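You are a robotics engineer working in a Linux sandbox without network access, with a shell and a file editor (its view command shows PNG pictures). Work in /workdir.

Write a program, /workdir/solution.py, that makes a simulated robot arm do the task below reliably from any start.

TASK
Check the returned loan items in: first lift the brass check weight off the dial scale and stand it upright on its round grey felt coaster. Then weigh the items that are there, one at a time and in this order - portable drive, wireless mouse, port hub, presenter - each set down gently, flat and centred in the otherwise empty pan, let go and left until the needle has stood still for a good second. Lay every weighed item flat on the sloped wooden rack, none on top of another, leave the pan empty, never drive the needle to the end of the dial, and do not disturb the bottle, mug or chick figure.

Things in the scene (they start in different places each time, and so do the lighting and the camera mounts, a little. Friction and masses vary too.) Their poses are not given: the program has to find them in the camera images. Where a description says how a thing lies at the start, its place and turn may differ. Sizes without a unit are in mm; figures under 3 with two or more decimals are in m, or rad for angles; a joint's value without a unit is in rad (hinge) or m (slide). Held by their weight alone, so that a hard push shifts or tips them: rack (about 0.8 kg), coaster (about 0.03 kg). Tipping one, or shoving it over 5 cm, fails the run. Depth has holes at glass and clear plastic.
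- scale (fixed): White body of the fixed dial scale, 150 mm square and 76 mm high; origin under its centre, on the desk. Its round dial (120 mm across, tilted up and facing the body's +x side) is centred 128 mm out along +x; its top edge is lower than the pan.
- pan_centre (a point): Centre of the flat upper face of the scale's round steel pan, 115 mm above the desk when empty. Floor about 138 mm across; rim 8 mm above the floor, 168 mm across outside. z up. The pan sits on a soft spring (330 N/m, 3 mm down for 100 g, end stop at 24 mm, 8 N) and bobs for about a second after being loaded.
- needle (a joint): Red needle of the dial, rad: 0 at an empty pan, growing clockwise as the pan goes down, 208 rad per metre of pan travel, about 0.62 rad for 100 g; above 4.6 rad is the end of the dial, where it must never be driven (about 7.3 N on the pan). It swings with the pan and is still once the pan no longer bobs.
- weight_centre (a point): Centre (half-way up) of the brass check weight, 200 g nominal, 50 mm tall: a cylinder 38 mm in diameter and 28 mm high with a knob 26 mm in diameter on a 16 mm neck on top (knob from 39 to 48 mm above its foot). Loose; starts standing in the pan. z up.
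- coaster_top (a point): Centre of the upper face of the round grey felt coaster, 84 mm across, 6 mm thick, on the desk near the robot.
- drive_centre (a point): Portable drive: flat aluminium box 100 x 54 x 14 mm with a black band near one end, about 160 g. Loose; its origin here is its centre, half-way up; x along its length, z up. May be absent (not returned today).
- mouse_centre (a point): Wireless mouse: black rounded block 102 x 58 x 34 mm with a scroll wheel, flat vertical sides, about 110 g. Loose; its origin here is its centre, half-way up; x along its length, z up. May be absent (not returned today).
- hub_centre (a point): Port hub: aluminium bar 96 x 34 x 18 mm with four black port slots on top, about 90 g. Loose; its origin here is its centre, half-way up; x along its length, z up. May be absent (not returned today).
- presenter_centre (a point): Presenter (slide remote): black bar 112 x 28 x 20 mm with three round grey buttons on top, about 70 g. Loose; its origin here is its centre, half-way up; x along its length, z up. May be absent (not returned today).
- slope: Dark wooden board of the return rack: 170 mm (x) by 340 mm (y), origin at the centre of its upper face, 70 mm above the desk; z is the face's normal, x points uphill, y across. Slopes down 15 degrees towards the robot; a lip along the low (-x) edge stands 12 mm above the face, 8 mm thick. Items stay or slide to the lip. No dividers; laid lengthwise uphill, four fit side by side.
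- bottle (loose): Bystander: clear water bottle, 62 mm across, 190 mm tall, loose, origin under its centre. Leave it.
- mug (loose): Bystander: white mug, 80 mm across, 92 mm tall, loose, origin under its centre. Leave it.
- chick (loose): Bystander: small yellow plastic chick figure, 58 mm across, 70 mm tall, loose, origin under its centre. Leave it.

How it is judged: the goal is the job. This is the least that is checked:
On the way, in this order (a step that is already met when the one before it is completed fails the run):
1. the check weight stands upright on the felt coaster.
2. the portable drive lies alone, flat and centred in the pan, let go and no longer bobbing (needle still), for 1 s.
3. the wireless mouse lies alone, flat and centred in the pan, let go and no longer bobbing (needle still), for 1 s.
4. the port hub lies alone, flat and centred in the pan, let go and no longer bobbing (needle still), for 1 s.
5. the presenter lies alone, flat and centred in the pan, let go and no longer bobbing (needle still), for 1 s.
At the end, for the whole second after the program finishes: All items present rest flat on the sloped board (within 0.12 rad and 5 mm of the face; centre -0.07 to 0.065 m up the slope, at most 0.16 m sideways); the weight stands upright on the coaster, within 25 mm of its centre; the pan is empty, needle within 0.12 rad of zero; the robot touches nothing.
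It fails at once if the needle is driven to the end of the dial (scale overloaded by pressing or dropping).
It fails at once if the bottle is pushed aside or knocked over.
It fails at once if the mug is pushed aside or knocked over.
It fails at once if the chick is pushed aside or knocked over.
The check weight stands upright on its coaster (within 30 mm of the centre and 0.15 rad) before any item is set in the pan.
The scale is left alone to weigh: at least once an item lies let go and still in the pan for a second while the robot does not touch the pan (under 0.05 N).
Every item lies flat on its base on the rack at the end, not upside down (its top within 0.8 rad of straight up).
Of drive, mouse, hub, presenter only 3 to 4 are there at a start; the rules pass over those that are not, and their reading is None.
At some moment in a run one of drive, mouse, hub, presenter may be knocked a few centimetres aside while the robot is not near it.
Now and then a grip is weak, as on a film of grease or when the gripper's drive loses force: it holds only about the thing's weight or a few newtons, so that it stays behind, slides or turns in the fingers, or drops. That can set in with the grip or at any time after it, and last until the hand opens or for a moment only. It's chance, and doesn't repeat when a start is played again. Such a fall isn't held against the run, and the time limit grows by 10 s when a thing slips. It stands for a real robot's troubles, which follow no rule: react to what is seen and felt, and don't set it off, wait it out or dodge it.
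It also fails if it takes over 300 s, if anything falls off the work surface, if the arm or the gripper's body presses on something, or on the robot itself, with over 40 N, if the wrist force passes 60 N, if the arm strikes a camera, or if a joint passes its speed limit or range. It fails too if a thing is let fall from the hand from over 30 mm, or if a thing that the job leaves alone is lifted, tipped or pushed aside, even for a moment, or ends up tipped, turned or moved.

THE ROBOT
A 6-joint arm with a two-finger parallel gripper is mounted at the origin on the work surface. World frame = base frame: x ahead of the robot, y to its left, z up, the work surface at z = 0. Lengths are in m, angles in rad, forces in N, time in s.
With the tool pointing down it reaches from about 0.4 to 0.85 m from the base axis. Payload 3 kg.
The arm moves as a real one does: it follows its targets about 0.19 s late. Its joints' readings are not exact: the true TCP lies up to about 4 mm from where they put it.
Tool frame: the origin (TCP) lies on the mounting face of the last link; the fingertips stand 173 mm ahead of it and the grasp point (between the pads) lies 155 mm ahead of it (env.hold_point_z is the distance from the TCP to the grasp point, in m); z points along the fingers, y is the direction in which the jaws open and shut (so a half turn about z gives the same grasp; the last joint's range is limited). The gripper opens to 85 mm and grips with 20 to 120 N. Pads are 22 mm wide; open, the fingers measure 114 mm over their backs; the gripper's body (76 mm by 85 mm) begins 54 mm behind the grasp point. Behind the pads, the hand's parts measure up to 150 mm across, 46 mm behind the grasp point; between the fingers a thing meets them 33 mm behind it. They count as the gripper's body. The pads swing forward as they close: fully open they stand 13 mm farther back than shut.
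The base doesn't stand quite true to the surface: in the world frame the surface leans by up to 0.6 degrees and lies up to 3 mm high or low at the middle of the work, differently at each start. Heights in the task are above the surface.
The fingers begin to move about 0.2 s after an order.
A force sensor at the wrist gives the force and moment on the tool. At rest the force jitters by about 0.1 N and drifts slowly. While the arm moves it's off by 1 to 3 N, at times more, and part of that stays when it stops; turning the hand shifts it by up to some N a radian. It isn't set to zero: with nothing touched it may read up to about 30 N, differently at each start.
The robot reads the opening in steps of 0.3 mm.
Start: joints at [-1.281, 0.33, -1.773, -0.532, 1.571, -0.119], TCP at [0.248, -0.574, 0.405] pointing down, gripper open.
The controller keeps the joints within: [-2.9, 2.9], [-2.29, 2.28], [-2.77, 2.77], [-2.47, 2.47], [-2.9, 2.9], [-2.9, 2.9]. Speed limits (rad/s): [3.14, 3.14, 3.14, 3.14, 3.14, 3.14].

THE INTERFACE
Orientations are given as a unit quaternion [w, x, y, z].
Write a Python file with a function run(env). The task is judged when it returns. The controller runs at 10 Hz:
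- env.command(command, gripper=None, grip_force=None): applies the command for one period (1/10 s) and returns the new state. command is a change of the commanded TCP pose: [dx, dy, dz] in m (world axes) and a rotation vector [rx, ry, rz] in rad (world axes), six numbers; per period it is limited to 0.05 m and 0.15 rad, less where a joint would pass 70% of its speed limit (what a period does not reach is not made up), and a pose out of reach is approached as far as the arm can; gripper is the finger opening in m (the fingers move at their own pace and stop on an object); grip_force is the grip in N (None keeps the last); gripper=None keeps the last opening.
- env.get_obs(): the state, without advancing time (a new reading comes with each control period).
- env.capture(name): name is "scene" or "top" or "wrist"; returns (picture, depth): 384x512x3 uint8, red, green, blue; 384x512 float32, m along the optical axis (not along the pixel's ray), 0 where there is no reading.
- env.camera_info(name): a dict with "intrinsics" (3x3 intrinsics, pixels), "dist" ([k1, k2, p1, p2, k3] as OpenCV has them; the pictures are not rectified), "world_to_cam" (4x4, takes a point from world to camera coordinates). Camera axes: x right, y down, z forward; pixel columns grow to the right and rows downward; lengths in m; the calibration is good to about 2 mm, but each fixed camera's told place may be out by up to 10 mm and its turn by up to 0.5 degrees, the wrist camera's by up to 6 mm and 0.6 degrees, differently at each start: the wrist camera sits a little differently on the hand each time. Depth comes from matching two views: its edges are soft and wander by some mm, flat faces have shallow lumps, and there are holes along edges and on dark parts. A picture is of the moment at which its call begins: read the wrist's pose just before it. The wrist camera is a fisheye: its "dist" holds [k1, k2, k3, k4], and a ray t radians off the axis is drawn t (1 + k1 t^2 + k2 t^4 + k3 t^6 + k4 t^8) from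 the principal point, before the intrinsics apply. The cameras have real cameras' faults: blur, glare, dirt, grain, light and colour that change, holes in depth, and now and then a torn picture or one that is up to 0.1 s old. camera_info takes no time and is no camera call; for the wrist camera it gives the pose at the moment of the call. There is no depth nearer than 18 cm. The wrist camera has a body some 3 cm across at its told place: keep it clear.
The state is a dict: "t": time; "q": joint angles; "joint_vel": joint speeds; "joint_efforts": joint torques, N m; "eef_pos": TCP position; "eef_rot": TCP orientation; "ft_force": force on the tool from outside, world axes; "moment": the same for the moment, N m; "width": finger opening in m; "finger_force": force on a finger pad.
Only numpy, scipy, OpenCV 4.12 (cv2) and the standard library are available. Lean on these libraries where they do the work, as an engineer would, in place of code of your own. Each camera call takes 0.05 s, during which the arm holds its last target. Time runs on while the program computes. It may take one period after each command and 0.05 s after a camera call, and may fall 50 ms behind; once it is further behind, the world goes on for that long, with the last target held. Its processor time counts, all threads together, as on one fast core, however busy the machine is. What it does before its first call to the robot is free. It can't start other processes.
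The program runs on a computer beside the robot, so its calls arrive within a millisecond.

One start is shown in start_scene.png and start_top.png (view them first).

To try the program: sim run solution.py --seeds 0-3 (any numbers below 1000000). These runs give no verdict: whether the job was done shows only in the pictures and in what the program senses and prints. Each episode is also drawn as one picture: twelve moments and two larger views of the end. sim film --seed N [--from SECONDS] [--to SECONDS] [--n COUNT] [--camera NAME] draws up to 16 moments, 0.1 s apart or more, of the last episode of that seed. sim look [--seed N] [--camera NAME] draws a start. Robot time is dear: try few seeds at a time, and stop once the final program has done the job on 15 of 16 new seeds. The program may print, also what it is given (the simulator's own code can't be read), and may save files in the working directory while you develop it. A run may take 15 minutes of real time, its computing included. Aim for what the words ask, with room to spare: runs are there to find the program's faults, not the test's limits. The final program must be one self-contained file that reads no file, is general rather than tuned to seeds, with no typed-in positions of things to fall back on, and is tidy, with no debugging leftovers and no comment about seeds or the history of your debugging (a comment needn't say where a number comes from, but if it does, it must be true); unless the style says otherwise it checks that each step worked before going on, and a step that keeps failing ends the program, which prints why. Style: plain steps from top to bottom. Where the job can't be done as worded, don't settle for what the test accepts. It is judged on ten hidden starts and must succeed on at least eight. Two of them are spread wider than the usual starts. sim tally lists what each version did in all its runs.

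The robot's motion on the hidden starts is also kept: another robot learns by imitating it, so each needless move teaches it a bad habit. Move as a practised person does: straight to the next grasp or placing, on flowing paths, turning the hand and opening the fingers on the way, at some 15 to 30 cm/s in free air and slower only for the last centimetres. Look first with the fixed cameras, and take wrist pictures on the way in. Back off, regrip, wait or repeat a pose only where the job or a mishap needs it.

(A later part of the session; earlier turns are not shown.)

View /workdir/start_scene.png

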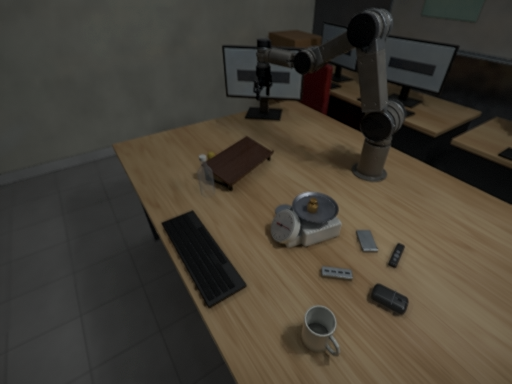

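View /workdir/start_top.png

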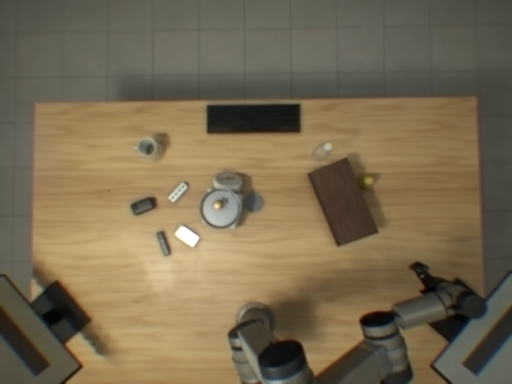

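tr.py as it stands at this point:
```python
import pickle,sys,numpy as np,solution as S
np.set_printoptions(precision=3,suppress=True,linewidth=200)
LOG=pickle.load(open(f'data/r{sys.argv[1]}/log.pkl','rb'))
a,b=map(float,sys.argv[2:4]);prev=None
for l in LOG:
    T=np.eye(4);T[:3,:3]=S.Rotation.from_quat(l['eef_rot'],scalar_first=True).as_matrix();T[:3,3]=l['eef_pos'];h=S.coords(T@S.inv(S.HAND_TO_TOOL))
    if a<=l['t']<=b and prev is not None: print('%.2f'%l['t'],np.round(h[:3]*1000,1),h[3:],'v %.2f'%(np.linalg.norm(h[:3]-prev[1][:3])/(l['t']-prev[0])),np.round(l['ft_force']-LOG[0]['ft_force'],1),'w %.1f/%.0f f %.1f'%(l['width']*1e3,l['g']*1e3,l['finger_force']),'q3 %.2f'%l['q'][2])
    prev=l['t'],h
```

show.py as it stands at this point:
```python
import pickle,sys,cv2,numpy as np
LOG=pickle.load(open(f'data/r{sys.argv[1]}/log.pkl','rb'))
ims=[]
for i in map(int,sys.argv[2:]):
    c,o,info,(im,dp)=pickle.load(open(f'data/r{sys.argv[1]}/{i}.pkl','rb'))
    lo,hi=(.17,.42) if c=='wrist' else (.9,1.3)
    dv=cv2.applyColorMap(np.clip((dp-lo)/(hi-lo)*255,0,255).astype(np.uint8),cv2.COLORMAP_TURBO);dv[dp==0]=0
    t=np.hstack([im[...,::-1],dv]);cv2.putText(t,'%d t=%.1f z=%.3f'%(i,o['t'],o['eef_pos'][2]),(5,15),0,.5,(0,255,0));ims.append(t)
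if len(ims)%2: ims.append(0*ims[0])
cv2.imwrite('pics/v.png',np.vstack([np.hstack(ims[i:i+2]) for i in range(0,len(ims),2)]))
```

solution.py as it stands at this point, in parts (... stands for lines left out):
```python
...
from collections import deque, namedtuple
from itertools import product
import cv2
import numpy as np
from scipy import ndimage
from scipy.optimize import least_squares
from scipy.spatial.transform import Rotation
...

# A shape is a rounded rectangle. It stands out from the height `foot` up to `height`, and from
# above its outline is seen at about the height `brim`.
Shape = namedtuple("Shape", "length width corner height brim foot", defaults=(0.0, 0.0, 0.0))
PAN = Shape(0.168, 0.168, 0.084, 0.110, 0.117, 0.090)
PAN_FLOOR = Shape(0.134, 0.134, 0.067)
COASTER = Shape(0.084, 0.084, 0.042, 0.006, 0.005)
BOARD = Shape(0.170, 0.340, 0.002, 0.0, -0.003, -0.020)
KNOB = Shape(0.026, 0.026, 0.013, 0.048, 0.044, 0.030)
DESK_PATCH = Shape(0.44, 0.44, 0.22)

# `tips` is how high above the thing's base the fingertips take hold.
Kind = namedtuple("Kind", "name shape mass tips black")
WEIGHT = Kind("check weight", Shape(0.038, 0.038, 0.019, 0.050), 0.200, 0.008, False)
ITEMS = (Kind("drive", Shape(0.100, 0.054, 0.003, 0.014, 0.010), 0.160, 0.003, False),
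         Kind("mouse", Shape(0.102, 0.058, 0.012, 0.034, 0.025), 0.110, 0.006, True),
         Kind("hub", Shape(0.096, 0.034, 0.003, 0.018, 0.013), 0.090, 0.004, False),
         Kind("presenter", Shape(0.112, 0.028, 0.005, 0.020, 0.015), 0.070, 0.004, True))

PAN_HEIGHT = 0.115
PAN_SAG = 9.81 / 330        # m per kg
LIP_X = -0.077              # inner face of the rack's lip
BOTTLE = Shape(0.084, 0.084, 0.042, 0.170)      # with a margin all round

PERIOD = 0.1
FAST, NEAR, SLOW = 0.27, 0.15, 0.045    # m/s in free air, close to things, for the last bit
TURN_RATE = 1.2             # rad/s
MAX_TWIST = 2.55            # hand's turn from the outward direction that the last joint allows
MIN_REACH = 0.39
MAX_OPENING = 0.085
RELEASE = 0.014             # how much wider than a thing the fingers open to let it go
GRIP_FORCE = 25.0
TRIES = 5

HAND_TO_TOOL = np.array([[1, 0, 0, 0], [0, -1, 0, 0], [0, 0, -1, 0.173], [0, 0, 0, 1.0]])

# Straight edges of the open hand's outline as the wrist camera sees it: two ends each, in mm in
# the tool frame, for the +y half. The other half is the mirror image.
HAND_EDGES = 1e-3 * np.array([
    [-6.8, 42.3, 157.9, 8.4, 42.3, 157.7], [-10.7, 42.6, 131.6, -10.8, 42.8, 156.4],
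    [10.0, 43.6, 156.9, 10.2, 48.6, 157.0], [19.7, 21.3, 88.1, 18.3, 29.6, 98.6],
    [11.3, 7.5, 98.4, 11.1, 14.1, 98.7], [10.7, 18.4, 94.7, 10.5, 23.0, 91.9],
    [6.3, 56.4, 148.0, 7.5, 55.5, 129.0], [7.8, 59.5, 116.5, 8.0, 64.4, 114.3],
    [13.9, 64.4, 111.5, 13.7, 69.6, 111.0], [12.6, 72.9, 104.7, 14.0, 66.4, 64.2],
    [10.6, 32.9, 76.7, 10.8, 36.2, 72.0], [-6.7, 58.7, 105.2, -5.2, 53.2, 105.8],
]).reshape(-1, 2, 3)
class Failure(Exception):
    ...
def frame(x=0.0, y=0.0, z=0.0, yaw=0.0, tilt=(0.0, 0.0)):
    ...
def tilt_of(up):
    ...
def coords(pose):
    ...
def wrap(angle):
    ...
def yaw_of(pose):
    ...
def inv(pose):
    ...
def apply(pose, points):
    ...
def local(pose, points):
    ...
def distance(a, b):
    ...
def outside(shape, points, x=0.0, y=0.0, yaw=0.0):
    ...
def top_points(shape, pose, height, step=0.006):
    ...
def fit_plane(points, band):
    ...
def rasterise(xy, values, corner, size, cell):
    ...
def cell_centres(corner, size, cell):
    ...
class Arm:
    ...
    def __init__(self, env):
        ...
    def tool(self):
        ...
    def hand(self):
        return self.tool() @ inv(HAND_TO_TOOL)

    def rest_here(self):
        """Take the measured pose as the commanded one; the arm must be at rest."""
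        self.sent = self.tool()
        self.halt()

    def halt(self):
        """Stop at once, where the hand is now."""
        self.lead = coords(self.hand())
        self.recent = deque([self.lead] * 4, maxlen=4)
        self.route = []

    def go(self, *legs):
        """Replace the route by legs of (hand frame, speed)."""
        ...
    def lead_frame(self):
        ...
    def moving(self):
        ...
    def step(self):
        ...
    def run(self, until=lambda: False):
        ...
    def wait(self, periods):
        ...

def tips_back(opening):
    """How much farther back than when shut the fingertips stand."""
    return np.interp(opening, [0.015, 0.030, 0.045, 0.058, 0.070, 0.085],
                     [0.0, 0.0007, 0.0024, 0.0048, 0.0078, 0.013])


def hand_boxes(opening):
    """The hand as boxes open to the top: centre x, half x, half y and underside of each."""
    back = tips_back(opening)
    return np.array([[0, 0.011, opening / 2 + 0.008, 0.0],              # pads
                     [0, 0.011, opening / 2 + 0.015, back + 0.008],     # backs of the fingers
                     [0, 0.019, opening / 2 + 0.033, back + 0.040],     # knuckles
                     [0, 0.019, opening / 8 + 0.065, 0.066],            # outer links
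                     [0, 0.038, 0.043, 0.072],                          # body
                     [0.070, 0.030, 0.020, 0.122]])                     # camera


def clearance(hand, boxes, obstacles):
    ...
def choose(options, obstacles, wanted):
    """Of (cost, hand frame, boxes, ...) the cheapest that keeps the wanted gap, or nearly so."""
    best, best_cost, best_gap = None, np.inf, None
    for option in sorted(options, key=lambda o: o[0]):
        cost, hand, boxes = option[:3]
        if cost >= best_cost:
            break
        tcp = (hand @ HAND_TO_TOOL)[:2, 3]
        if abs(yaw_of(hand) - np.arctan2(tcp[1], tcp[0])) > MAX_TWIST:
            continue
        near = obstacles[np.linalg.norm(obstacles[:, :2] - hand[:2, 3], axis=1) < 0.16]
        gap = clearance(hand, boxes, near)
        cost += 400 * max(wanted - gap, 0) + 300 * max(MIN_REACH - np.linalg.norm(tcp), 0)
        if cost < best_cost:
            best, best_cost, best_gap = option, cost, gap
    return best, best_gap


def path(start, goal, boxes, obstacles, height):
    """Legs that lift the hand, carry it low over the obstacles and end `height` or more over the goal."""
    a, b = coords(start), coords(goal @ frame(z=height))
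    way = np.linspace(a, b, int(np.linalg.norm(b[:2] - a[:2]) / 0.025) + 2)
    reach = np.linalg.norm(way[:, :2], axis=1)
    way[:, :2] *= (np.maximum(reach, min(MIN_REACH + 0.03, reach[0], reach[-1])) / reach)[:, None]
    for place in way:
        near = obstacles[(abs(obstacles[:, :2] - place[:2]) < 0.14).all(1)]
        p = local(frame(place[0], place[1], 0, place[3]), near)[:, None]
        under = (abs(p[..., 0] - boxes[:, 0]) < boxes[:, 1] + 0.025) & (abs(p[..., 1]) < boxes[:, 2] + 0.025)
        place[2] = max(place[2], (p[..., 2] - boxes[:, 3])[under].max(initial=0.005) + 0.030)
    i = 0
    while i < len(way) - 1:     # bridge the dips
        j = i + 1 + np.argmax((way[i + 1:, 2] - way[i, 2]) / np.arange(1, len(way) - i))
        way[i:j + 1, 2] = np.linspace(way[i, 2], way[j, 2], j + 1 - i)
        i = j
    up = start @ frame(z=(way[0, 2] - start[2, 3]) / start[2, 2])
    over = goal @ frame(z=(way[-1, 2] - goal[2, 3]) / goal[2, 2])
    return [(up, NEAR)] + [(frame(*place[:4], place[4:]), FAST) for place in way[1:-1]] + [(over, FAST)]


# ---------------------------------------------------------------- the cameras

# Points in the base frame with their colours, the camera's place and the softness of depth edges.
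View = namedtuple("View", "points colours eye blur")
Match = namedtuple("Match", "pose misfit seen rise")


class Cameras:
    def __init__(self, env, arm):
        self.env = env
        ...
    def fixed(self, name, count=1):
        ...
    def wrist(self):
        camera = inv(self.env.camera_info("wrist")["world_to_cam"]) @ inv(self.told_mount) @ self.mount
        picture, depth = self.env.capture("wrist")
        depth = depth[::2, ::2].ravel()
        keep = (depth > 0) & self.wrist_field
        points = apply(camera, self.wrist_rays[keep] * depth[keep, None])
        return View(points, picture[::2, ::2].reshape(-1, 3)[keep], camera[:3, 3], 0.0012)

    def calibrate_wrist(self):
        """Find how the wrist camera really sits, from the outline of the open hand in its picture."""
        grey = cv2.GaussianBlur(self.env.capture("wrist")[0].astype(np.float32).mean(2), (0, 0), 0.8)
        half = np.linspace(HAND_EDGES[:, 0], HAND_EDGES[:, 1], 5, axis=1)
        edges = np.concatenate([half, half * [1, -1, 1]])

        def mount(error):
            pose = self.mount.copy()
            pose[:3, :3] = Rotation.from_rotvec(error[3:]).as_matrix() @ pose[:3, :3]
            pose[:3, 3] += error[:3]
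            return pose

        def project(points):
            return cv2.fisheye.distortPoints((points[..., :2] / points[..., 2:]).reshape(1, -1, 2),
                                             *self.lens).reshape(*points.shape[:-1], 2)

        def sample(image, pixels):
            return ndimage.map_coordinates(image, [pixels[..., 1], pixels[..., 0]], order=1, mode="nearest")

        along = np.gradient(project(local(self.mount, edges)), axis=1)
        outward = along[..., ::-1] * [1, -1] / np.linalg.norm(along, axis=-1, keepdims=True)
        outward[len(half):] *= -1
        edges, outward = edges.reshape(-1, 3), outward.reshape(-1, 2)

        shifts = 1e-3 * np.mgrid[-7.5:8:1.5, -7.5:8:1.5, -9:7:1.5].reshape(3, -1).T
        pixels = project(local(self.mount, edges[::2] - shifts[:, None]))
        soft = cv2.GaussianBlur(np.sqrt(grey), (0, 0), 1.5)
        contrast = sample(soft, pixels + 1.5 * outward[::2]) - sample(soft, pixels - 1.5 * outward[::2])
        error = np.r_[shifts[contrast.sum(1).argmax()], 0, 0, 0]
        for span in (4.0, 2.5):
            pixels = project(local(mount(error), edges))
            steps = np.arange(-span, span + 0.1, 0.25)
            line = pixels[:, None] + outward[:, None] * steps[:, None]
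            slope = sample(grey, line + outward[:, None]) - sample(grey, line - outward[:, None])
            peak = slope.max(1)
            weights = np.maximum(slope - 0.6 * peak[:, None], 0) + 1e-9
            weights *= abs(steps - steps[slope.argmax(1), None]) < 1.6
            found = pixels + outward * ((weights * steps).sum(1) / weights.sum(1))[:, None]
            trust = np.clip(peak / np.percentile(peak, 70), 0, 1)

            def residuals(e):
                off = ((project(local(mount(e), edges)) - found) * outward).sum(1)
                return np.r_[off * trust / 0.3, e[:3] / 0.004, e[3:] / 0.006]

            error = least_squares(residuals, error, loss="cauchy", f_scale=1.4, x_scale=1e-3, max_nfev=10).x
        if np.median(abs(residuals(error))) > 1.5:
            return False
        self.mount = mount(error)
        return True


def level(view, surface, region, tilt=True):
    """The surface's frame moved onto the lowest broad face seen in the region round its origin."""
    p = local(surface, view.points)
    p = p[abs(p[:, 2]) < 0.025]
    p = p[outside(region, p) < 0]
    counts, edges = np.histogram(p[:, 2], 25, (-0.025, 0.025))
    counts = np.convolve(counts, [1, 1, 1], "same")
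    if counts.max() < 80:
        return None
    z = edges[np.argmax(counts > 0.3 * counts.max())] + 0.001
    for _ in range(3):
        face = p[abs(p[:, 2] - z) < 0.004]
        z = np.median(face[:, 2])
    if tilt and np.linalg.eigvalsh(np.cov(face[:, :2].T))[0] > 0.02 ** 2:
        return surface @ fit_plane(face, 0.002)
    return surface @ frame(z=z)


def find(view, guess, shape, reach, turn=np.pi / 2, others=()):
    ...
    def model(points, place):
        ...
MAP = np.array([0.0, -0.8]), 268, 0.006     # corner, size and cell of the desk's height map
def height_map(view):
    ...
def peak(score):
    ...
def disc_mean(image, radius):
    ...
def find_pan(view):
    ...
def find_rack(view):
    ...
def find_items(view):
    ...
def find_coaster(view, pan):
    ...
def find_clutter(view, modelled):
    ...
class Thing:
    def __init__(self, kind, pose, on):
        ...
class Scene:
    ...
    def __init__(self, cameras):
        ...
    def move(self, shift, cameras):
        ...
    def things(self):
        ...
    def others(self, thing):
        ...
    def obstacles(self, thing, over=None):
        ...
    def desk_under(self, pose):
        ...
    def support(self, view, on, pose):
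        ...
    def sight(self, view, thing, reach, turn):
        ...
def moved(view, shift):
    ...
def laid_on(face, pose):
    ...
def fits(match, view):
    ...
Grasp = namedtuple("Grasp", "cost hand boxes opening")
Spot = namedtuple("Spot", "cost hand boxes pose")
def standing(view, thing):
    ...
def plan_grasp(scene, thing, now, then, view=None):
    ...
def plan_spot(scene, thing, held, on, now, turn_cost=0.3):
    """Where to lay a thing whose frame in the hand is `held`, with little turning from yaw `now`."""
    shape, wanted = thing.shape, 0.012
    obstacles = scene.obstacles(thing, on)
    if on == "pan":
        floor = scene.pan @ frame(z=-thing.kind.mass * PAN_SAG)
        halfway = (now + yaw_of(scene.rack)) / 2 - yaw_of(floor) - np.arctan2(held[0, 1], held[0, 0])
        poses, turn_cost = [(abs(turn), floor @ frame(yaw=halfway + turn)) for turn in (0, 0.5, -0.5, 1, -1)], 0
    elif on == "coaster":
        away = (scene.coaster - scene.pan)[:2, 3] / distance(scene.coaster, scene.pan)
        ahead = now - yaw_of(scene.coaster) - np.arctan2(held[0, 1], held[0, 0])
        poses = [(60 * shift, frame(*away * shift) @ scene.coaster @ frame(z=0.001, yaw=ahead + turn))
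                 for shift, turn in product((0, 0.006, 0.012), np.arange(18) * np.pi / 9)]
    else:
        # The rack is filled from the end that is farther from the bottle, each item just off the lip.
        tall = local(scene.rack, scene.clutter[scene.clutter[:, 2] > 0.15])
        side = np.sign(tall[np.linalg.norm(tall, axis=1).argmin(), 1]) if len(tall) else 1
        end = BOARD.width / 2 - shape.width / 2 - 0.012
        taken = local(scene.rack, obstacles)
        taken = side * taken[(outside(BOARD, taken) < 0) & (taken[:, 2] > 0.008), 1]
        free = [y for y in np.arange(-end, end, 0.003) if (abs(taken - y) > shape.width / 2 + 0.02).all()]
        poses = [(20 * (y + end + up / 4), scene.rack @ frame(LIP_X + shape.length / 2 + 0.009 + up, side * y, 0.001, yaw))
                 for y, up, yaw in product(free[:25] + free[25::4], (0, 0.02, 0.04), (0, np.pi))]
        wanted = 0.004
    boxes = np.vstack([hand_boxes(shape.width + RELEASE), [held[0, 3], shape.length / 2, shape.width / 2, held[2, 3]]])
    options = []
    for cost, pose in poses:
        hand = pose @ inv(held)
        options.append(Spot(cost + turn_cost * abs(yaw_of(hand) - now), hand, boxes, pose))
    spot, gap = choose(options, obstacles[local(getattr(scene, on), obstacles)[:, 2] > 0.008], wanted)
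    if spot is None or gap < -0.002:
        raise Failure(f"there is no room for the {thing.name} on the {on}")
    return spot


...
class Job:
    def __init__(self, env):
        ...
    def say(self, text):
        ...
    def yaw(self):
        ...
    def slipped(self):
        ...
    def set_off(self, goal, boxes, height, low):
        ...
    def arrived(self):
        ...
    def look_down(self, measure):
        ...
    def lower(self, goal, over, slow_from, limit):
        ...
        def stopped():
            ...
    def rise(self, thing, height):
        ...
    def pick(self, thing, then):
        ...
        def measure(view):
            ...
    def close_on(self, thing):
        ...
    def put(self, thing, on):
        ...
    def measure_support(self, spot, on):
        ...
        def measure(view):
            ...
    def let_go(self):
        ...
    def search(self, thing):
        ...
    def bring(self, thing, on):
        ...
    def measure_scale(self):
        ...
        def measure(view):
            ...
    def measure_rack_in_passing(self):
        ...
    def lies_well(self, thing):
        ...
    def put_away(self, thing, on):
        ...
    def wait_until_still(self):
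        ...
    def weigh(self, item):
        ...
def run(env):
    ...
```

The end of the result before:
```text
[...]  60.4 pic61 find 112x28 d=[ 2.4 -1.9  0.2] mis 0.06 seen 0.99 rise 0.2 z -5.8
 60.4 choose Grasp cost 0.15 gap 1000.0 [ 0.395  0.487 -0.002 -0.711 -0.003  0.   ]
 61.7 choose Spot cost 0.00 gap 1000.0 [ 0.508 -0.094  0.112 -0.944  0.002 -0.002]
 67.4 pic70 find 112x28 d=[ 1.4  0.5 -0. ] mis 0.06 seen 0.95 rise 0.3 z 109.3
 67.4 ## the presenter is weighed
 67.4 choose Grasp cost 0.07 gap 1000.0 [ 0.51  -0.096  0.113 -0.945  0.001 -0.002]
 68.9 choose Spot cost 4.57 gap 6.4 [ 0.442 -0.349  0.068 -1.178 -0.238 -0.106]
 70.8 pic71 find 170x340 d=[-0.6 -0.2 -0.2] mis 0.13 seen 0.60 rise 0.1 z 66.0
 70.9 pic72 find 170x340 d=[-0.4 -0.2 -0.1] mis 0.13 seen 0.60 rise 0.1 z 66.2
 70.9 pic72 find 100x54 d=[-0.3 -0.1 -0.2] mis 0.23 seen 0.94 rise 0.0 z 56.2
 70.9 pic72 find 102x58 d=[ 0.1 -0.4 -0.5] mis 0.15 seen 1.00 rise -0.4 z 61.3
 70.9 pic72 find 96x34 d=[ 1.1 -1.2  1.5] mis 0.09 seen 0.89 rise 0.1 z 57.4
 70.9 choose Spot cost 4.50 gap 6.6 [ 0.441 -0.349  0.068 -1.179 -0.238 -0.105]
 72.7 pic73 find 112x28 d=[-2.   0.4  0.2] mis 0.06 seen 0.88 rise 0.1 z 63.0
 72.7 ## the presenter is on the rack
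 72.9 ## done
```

```bash
cd /workdir; python3 tr.py 11 5.2 9.0; python3 show.py 11 10 11 12 14; for s in 3 4 11; do python3 - <<E
import pickle,numpy as np
L=pickle.load(open('data/r$s/log.pkl','rb'))
t=np.array([l['t'] for l in L]);d=np.diff(t);print([(round(a,1),round(b,2)) for a,b in zip(t[1:],d) if b>.16], t[0], min(l['q'][2] for l in L))
E
done
```

View /workdir/pics/v.png

```text
5.22 [528.  -82.3 141.5] [-1.162 -0.003 -0.008] v 0.12 [ 0.1  0.5 -0.3] w 61.9/62 f 0.0 q3 -2.20
5.33 [528.1 -82.3 131.3] [-1.162 -0.003 -0.008] v 0.10 [-0.6 -0.1 -0.1] w 61.9/62 f 0.0 q3 -2.21
5.42 [527.9 -82.2 123.6] [-1.162 -0.002 -0.008] v 0.08 [ 0.  -0.3  0.5] w 61.9/62 f 0.0 q3 -2.22
5.53 [527.3 -82.  117.9] [-1.162 -0.002 -0.006] v 0.06 [ 0.3 -0.1  0.1] w 61.9/62 f 0.0 q3 -2.22
5.62 [526.9 -81.8 114.5] [-1.162 -0.001 -0.004] v 0.03 [-0.2 -0.2  0.2] w 61.9/62 f 0.0 q3 -2.23
5.72 [526.6 -81.7 112.7] [-1.162 -0.001 -0.004] v 0.02 [-0.1 -0.5  0.2] w 61.9/0 f 0.0 q3 -2.23
5.83 [526.5 -81.7 111.9] [-1.162 -0.001 -0.003] v 0.01 [-0.  -0.5  0.1] w 61.9/0 f 0.0 q3 -2.23
5.92 [526.4 -81.6 111.6] [-1.162 -0.001 -0.003] v 0.00 [ 0.3 -0.4  0.4] w 48.8/0 f 0.0 q3 -2.23
6.03 [526.3 -81.6 111.4] [-1.162 -0.001 -0.003] v 0.00 [-0.1 -0.3  0.4] w 36.9/0 f 28.5 q3 -2.23
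6.12 [526.3 -81.6 111.4] [-1.162 -0.001 -0.003] v 0.00 [ 0.4 -0.5  0.5] w 36.9/0 f 28.5 q3 -2.23
6.22 [526.3 -81.6 111.5] [-1.162 -0.001 -0.003] v 0.00 [ 0.6 -0.3 -1.1] w 36.9/0 f 28.3 q3 -2.23
6.33 [524.2 -81.  114. ] [-1.162  0.001  0.003] v 0.03 [ 0.7 -0.7 -0.8] w 37.4/0 f 2.6 q3 -2.23
6.42 [523.  -80.5 121.5] [-1.162  0.002  0.006] v 0.08 [-0.2 -0.5 -1.4] w 37.2/0 f 7.2 q3 -2.22
6.53 [522.5 -77.2 131.4] [-1.163  0.001  0.005] v 0.10 [-0.6 -0.6 -2.3] w 36.1/0 f 29.2 q3 -2.22
6.62 [521.3 -69.  140.9] [-1.163  0.001  0.004] v 0.13 [-0.7  0.  -2.7] w 36.1/0 f 29.2 q3 -2.22
6.72 [521.8 -55.2 150.9] [-1.163 -0.001 -0.004] v 0.17 [ 1.6 -0.6 -0.8] w 36.1/0 f 29.2 q3 -2.22
6.83 [518.1 -34.6 154.8] [-1.163 -0.001 -0.006] v 0.21 [ 0.9  0.3 -1.2] w 36.1/0 f 29.2 q3 -2.24
6.92 [511.2 -11.1 152.2] [-1.162  0.     0.002] v 0.25 [ 0.5 -1.4 -1.2] w 36.1/0 f 29.2 q3 -2.26
7.03 [506.3  10.9 148.7] [-1.162 -0.    -0.001] v 0.23 [-0.7  0.1 -0.8] w 36.1/0 f 29.2 q3 -2.28
7.12 [503.2  29.4 142. ] [-1.162  0.    -0.006] v 0.20 [-0.9  1.1 -1.1] w 36.1/0 f 29.2 q3 -2.30
7.22 [500.4  42.  129.3] [-1.161  0.    -0.006] v 0.18 [-0.4  0.5 -1.9] w 36.1/0 f 29.2 q3 -2.32
7.33 [498.8  49.5 114.5] [-1.161  0.001 -0.006] v 0.17 [-0.7 -0.1 -2.8] w 36.1/0 f 29.2 q3 -2.33
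7.42 [498.1  52.9  99.3] [-1.161  0.001 -0.006] v 0.16 [-0.8 -0.  -2.3] w 36.1/0 f 29.2 q3 -2.34
7.58 [497.7  54.5  79.1] [-1.162  0.001 -0.006] v 0.14 [-0.7  0.1 -2.2] w 36.1/0 f 29.2 q3 -2.35
7.72 [497.6  54.8  64.4] [-1.162  0.001 -0.006] v 0.10 [-0.1 -0.6 -2.2] w 36.1/0 f 29.2 q3 -2.36
7.83 [497.7  54.9  56.5] [-1.162  0.001 -0.006] v 0.08 [ 0.3 -0.3 -1.7] w 36.1/0 f 29.2 q3 -2.36
7.92 [497.8  54.9  48.4] [-1.162  0.001 -0.006] v 0.08 [-0.7 -0.2 -1.7] w 36.1/0 f 29.2 q3 -2.36
8.03 [496.9  54.9  40.1] [-1.162  0.001 -0.003] v 0.08 [-0.2 -0.6 -1.9] w 36.1/0 f 29.2 q3 -2.36
8.12 [495.7  54.2  32.2] [-1.159  0.001  0.001] v 0.08 [ 0.1 -0.2 -1.9] w 36.1/0 f 29.2 q3 -2.36
8.22 [495.7  51.9  24.9] [-1.159  0.001  0.003] v 0.08 [-0.  -0.4 -1.7] w 36.1/0 f 29.2 q3 -2.36
8.32 [497.4  50.   19.3] [-1.161  0.001  0.001] v 0.06 [-5.5  0.4 16.6] w 36.1/0 f 31.5 q3 -2.35
8.43 [501.1  49.2  18.8] [-1.161  0.    -0.01 ] v 0.04 [-17.4   1.6  58.9] w 36.4/52 f 34.8 q3 -2.35
8.62 [499.7  49.3  17.1] [-1.161  0.001 -0.004] v 0.01 [-0.4 -0.4 -0.2] w 49.5/52 f 0.0 q3 -2.35
8.72 [499.4  49.3  17.6] [-1.161  0.001 -0.002] v 0.01 [-0.5 -0.1  0.1] w 52.1/52 f 0.0 q3 -2.35
8.82 [499.6  49.3  18.9] [-1.161  0.001 -0.003] v 0.01 [-0.  -0.4  0.2] w 52.1/52 f 0.0 q3 -2.35
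8.93 [498.7  49.3  21.5] [-1.161  0.001 -0.001] v 0.03 [-0.1 -0.6  0.2] w 52.1/52 f 0.0 q3 -2.35
[(np.float64(35.1), np.float64(0.27))] 1.9583 -2.6078204992505727
[] 2.2417 -2.7589829447356413
[(np.float64(8.6), np.float64(0.2)), (np.float64(23.7), np.float64(0.27)), (np.float64(34.7), np.float64(0.26))] 1.475 -2.707424582549677
```

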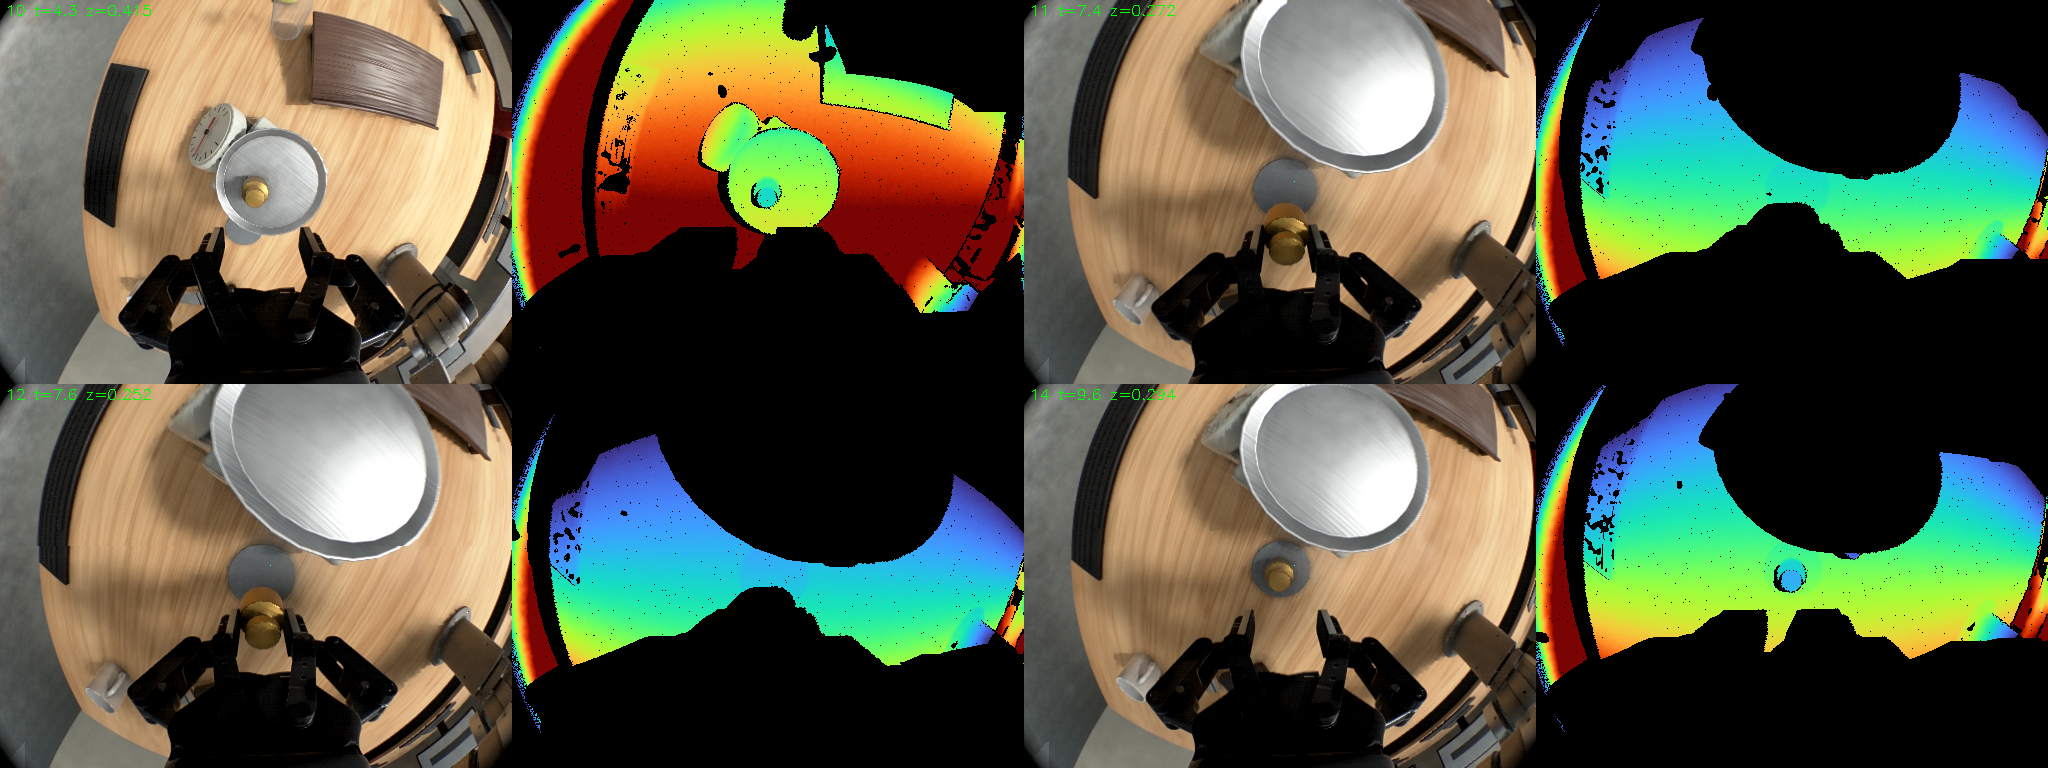

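```bash
cd /workdir; python3 - <<'E'
s=open('solution.py').read()
def rep(a,b):
    global s
    assert s.count(a)>=1,a
    s=s.replace(a,b)
def between(a,b,new):
    global s
    i=s.index(a);j=s.index(b,i);s=s[:i]+new+s[j:]
rep("BOARD = Shape(0.170, 0.340, 0.002, 0.0, -0.003, -0.020)","BOARD = Shape(0.178, 0.340, 0.002, 0.0, -0.003, -0.020)     # with its lip\nLIP = Shape(0.008, 0.340, 0.0, 0.012)")
rep("LIP_X = -0.077              # inner face of the rack's lip\n","LIP_X = LIP.length - BOARD.length / 2       # the lip's inner face\n")
rep("LIP_X + shape.length / 2 + 0.009 + up","LIP_X + shape.length / 2 + 0.008 + up")
rep("0.110, 0.006, True","0.110, 0.010, True")
rep("FAST, NEAR, SLOW = 0.27, 0.15, 0.045    # m/s in free air, close to things, for the last bit","FAST, NEAR, SLOW = 0.27, 0.15, 0.035    # m/s in free air, close to things, for the last bit\nFEEL = 0.012                # m/s when feeling for a contact")
rep("MIN_REACH = 0.39\n","MIN_FOLD = 0.15             # distance from the base axis to the fourth joint that the elbow allows\n")
rep("GRIP_FORCE = 25.0","GRIP_FORCE = 20.0")
rep('''def hand_boxes(opening):''','''def fourth_joint(hand):
    """Distance from the base axis and height of the arm's fourth joint."""
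    x, y, z = hand[:3, 3] + 0.2265 * hand[:3, 2]
    reach = np.sqrt(x * x + y * y - 0.074 ** 2)
    swing = np.arctan2(y, x) - np.arctan2(0.074, reach)
    lean = np.arctan2(hand[:2, 2] @ [np.cos(swing), np.sin(swing)], hand[2, 2])
    return reach - 0.232 * np.cos(lean), z + 0.232 * np.sin(lean)


def hand_boxes(opening):''')
between("        tcp = (hand @ HAND_TO_TOOL)","        if cost < best_cost:",'''        if abs(yaw_of(hand) - np.arctan2(hand[1, 3], hand[0, 3])) > MAX_TWIST:
            continue
        gap = clearance(hand, boxes, obstacles[(abs(obstacles[:, :2] - hand[:2, 3]) < 0.16).all(1)])
        (fold, height), (fold_above, _) = fourth_joint(hand), fourth_joint(hand @ frame(z=0.11))
        cost += 400 * max(wanted - gap, 0) + 200 * max(MIN_FOLD - min(fold, fold_above), 0.19 - height, 0)
''')
between("    reach = np.linalg.norm(way[:, :2], axis=1)","        near = obstacles[(abs",'''    for place in way[1:-1]:     # swing wide of the base
        place[:2] *= 1 + max(MIN_FOLD - fourth_joint(frame(*place[:4], place[4:]))[0], 0) / np.hypot(*place[:2])
    for place in way:
''')
rep('''    def halt(self):
        """Stop at once, where the hand is now."""
        self.lead = coords(self.hand())''','''    def halt(self, back=0.0):
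        """Stop at once, where the hand is now or `back` behind that."""
        self.lead = coords(self.hand() @ frame(z=back))''')

# cameras
rep('View = namedtuple("View", "points colours eye blur")','View = namedtuple("View", "points colours eye blur picture", defaults=(None,))')
rep("return View(points, picture[::2, ::2].reshape(-1, 3)[keep], camera[:3, 3], 0.0012)\n",'''return View(points, None, camera[:3, 3], 0.0012, picture)

    def project(self, points):
        """Pixels in the wrist picture of points in that camera's frame."""
        flat = (points[..., :2] / points[..., 2:]).reshape(1, -1, 2)
        return cv2.fisheye.distortPoints(flat, *self.lens).reshape(*points.shape[:-1], 2)
''')
between("        def project(points):","        def sample(","")
s=s.replace("(project(local","(self.project(local").replace("= project(local","= self.project(local")
rep('''def level(view''','''class Hold:
    """A thing in the fingers. Its edges in the wrist picture at the grip show later whether it has shifted."""

    def __init__(self, cameras, thing, pose, width):
        self.cameras, self.thing, self.width = cameras, thing, width
        self.pose = self.first_pose = pose      # the thing's frame in the hand's
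        self.doubtful = False
        faces = WEIGHT_FACES if thing.kind is WEIGHT else [(thing.shape, -0.04), (thing.shape._replace(height=0), None)]
        marks = []
        for shape, visible_from in faces:
            grown = shape._replace(length=shape.length + 0.003, width=shape.width + 0.003)
            points = top_points(grown, np.eye(4), shape.height, 0.001)
            x, y, _ = apply(pose, points).T
            clear_of_pads = (x > 0.016) | (abs(y) < width / 2 - 0.003)
            start = shape.length / 2 - 0.002 if visible_from is None else visible_from - pose[0, 3]
            marks.append(points[clear_of_pads & (points[:, 0] > start)])
        marks = np.vstack(marks)
        strength, edges = self.edges(cameras.wrist().picture, apply(pose, marks))
        order = np.argsort(-strength)
        across = edges[order, 0] < 0
        chosen = np.r_[order[across][:300:4], order[~across][:300:4]]
        self.marks, self.looks = marks[chosen], edges[chosen]

    def edges(self, picture, points):
        """Strength and direction, whichever side is brighter, of the picture's edges at points in the hand's frame."""
        grey = cv2.GaussianBlur(np.sqrt(picture.astype(np.float32) + 10), (0, 0), 1.0)
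        gx, gy = cv2.Sobel(grey, -1, 1, 0), cv2.Sobel(grey, -1, 0, 1)
        xx, yy, xy = (cv2.transform(g, np.ones((1, 3))) for g in (gx * gx, gy * gy, gx * gy))
        field = cv2.merge([xx - yy, 2 * xy, xx + yy])
        pixels = np.float32(self.cameras.project(local(HAND_TO_TOOL @ self.cameras.mount, points)))
        found = cv2.remap(field, pixels.reshape(-1, pixels.shape[-2], 2), None, cv2.INTER_LINEAR).reshape(*points.shape)
        return found[..., 2], found[..., :2] / (found[..., 2:] + 6.0)

    def shifted(self, picture):
        return False


def level(view''')
rep("ITEMS = (Kind",'''# The weight's level faces, each with the x from which on the wrist camera sees it (None: its front edge only).
WEIGHT_FACES = ((KNOB, -0.015), (WEIGHT.shape._replace(height=0.028), 0.010), (WEIGHT.shape._replace(height=0), None))
ITEMS = (Kind''')
open('solution.py','w').write(s)
E
sed -n '/^class Thing/,$p' solution.py | head -150
```

```text
class Thing:
    def __init__(self, kind, pose, on):
        self.kind, self.name, self.shape = kind, kind.name, kind.shape
        self.pose = pose
        self.on = on            # "desk", "pan", "rack" or "coaster"
        self.in_view = False    # the hand is over it and has just measured it


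class Scene:
    """Where everything is, from a first look with the fixed cameras."""

    def __init__(self, cameras):
        views = {}
        for name, count in (("top", 3), ("scene", 2)):
            view = cameras.fixed(name, count)
            onto_desk = inv(fit_plane(view.points[abs(view.points[:, 2]) < 0.03][::9], 0.004))
            cameras.correction[name] = onto_desk
            views[name] = moved(view, onto_desk)
        top = views["top"]
        self.desk = np.eye(4)
        self.pan = find_pan(top) @ frame(z=PAN_HEIGHT)
        self.rack = find_rack(top)
        shift = frame(*(self.rack - find_rack(views["scene"]))[:2, 3])
        cameras.correction["scene"] = shift @ cameras.correction["scene"]
        side = moved(views["scene"], shift)

        loaded = self.pan @ frame(z=-WEIGHT.mass * PAN_SAG)
        self.weight = Thing(WEIGHT, find(top, loaded, KNOB, 0.05, 0).pose, "pan")
        found = {}
        for view, limit in ((top, 0.21), (side, 0.18)):
            for cost, kind, pose in find_items(view) if len(found) < len(ITEMS) else ():
                if cost < limit and kind not in found and all(distance(pose, p) > 0.04 for p in found.values()):
                    found[kind] = pose
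        self.items = [Thing(kind, found[kind], "desk") for kind in ITEMS if kind in found]
        if len(self.items) < 3:
            raise Failure(f"only {len(self.items)} items are to be seen")

        score, self.coaster = find_coaster(top, self.pan)
        if score < 0.65:
            score, self.coaster = max((score, self.coaster), find_coaster(side, self.pan), key=lambda c: c[0])
        if score < 0.45:
            raise Failure("the coaster is not to be seen")
        self.coaster = self.coaster @ frame(z=COASTER.height)
        self.clutter = find_clutter(top, [(PAN_FLOOR._replace(length=0.15, width=0.15, corner=0.075), self.pan),
                                          (BOARD, self.rack)] + [(i.shape, i.pose) for i in self.items])

    def move(self, shift, cameras):
        """Carry all that the fixed cameras saw, and will see, over to where the wrist camera puts it."""
        self.desk, self.pan, self.rack, self.coaster = (shift @ p for p in (self.desk, self.pan, self.rack, self.coaster))
        self.clutter = apply(shift, self.clutter)
        for thing in self.things():
            thing.pose = shift @ thing.pose
        for name in cameras.correction:
            cameras.correction[name] = shift @ cameras.correction[name]

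    def things(self):
        return [self.weight] + self.items

    def others(self, thing):
        return [(t.shape, t.pose) for t in self.things() if t is not thing]

    def obstacles(self, thing, over=None):
        """Upper points of everything but the thing itself and the support the hand works over."""
        parts = [self.clutter] + [top_points(shape, pose, shape.height) for shape, pose in self.others(thing)]
        if over != "pan":
            parts.append(top_points(PAN, self.pan, 0.008, 0.008))
        if over != "rack":
            parts.append(top_points(BOARD, self.rack, 0.006, 0.012))
        return np.vstack(parts)

    def desk_under(self, pose):
        return self.desk @ frame(*local(self.desk, pose[:3, 3])[:2])

    def support(self, view, on, pose):
        """The frame of the support's face under a pose, as the view shows it; None if it does not."""
        if on == "pan":
            return level(view, self.pan @ frame(z=-0.003), PAN_FLOOR, tilt=False)
        if on == "rack":
            return level(view, self.rack, BOARD._replace(length=0.14, width=0.32))
        desk = level(view, self.desk_under(pose), DESK_PATCH)
        return desk @ frame(z=COASTER.height) if on == "coaster" and desk is not None else desk

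    def sight(self, view, thing, reach, turn):
        """The thing's match on its support near where it is thought to be; None if it is not seen there."""
        face = self.support(view, thing.on, thing.pose)
        if face is None:
            return None
        shape = KNOB if thing is self.weight else thing.shape
        others = [] if thing.on == "pan" else self.others(thing)
        match = find(view, laid_on(face, thing.pose), shape, reach, 0 if shape is KNOB else turn, others)
        return match if fits(match, view) else None


def moved(view, shift):
    return view._replace(points=apply(shift, view.points), eye=apply(shift, view.eye))


def laid_on(face, pose):
    """The pose laid flat on a face."""
    near = inv(face) @ pose
    return face @ frame(*near[:2, 3], 0, np.arctan2(near[1, 0], near[0, 0]))


def fits(match, view):
    return match.misfit < 0.22 and match.seen > 0.25 and abs(match.rise) < 0.002 + 1.5 * view.blur


# ---------------------------------------------------------------- where to take hold and let go

Grasp = namedtuple("Grasp", "cost hand boxes opening")
Spot = namedtuple("Spot", "cost hand boxes pose")


def standing(view, thing):
    """Upper points of what a wrist view shows close round a thing."""
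    p = local(thing.pose, view.points)
    p = p[(outside(thing.shape, p) > 0.012) | (p[:, 2] > thing.shape.height + 0.01)]
    grid = np.full(2, -0.12), 48, 0.005
    heights, count = rasterise(p[:, :2], p[:, 2], *grid)
    return apply(thing.pose, np.dstack([cell_centres(*grid), heights])[(count > 1) & (heights > 0.01)])


def plan_grasp(scene, thing, now, then, view=None):
    """A clear grasp across the thing, near its middle, with little turning from yaw `now` and on to `then`."""
    width = thing.shape.width
    if thing is scene.weight:
        yaws, shifts, leans = now - yaw_of(thing.pose) + np.arange(12) * np.pi / 6, (0,), (0,)
    else:
        yaws, shifts, leans = (0, np.pi), (0, 0.012, -0.012, 0.024, -0.024, 0.036, -0.036), (0, 0.25, -0.25)
    holds = [(40 * abs(shift) + 5 * abs(lean),
              frame(shift, 0, thing.kind.tips + 0.011 * abs(lean), tilt=(0, lean)) @ frame(z=-tips_back(width)))
             for shift, lean in product(shifts, leans)]
    options = []
    for yaw, spare in product(yaws, (0.024, 0.016, 0.011)):
        base = thing.pose @ frame(yaw=yaw)
        turning = 0.3 * abs(yaw_of(base) - then) + (3 if thing.in_view else 0.35) * abs(yaw_of(base) - now)
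        boxes = hand_boxes(width + spare)
        boxes[0, 3] = tips_back(width)
        options += [Grasp(cost + turning + 80 * (0.024 - spare), base @ hold, boxes, width + spare)
                    for cost, hold in holds]
    obstacles = scene.obstacles(thing, thing.on)
    if view is not None and thing.on == "desk":
        obstacles = np.vstack([obstacles, standing(view, thing)])
    grasp, gap = choose(options, obstacles[local(thing.pose, obstacles)[:, 2] > 0.008], 0.012)
    if grasp is None or gap < -0.004:
        raise Failure(f"there is no room for the hand round the {thing.name}")
    return grasp


def plan_spot(scene, thing, held, on, now, turn_cost=0.3):
```

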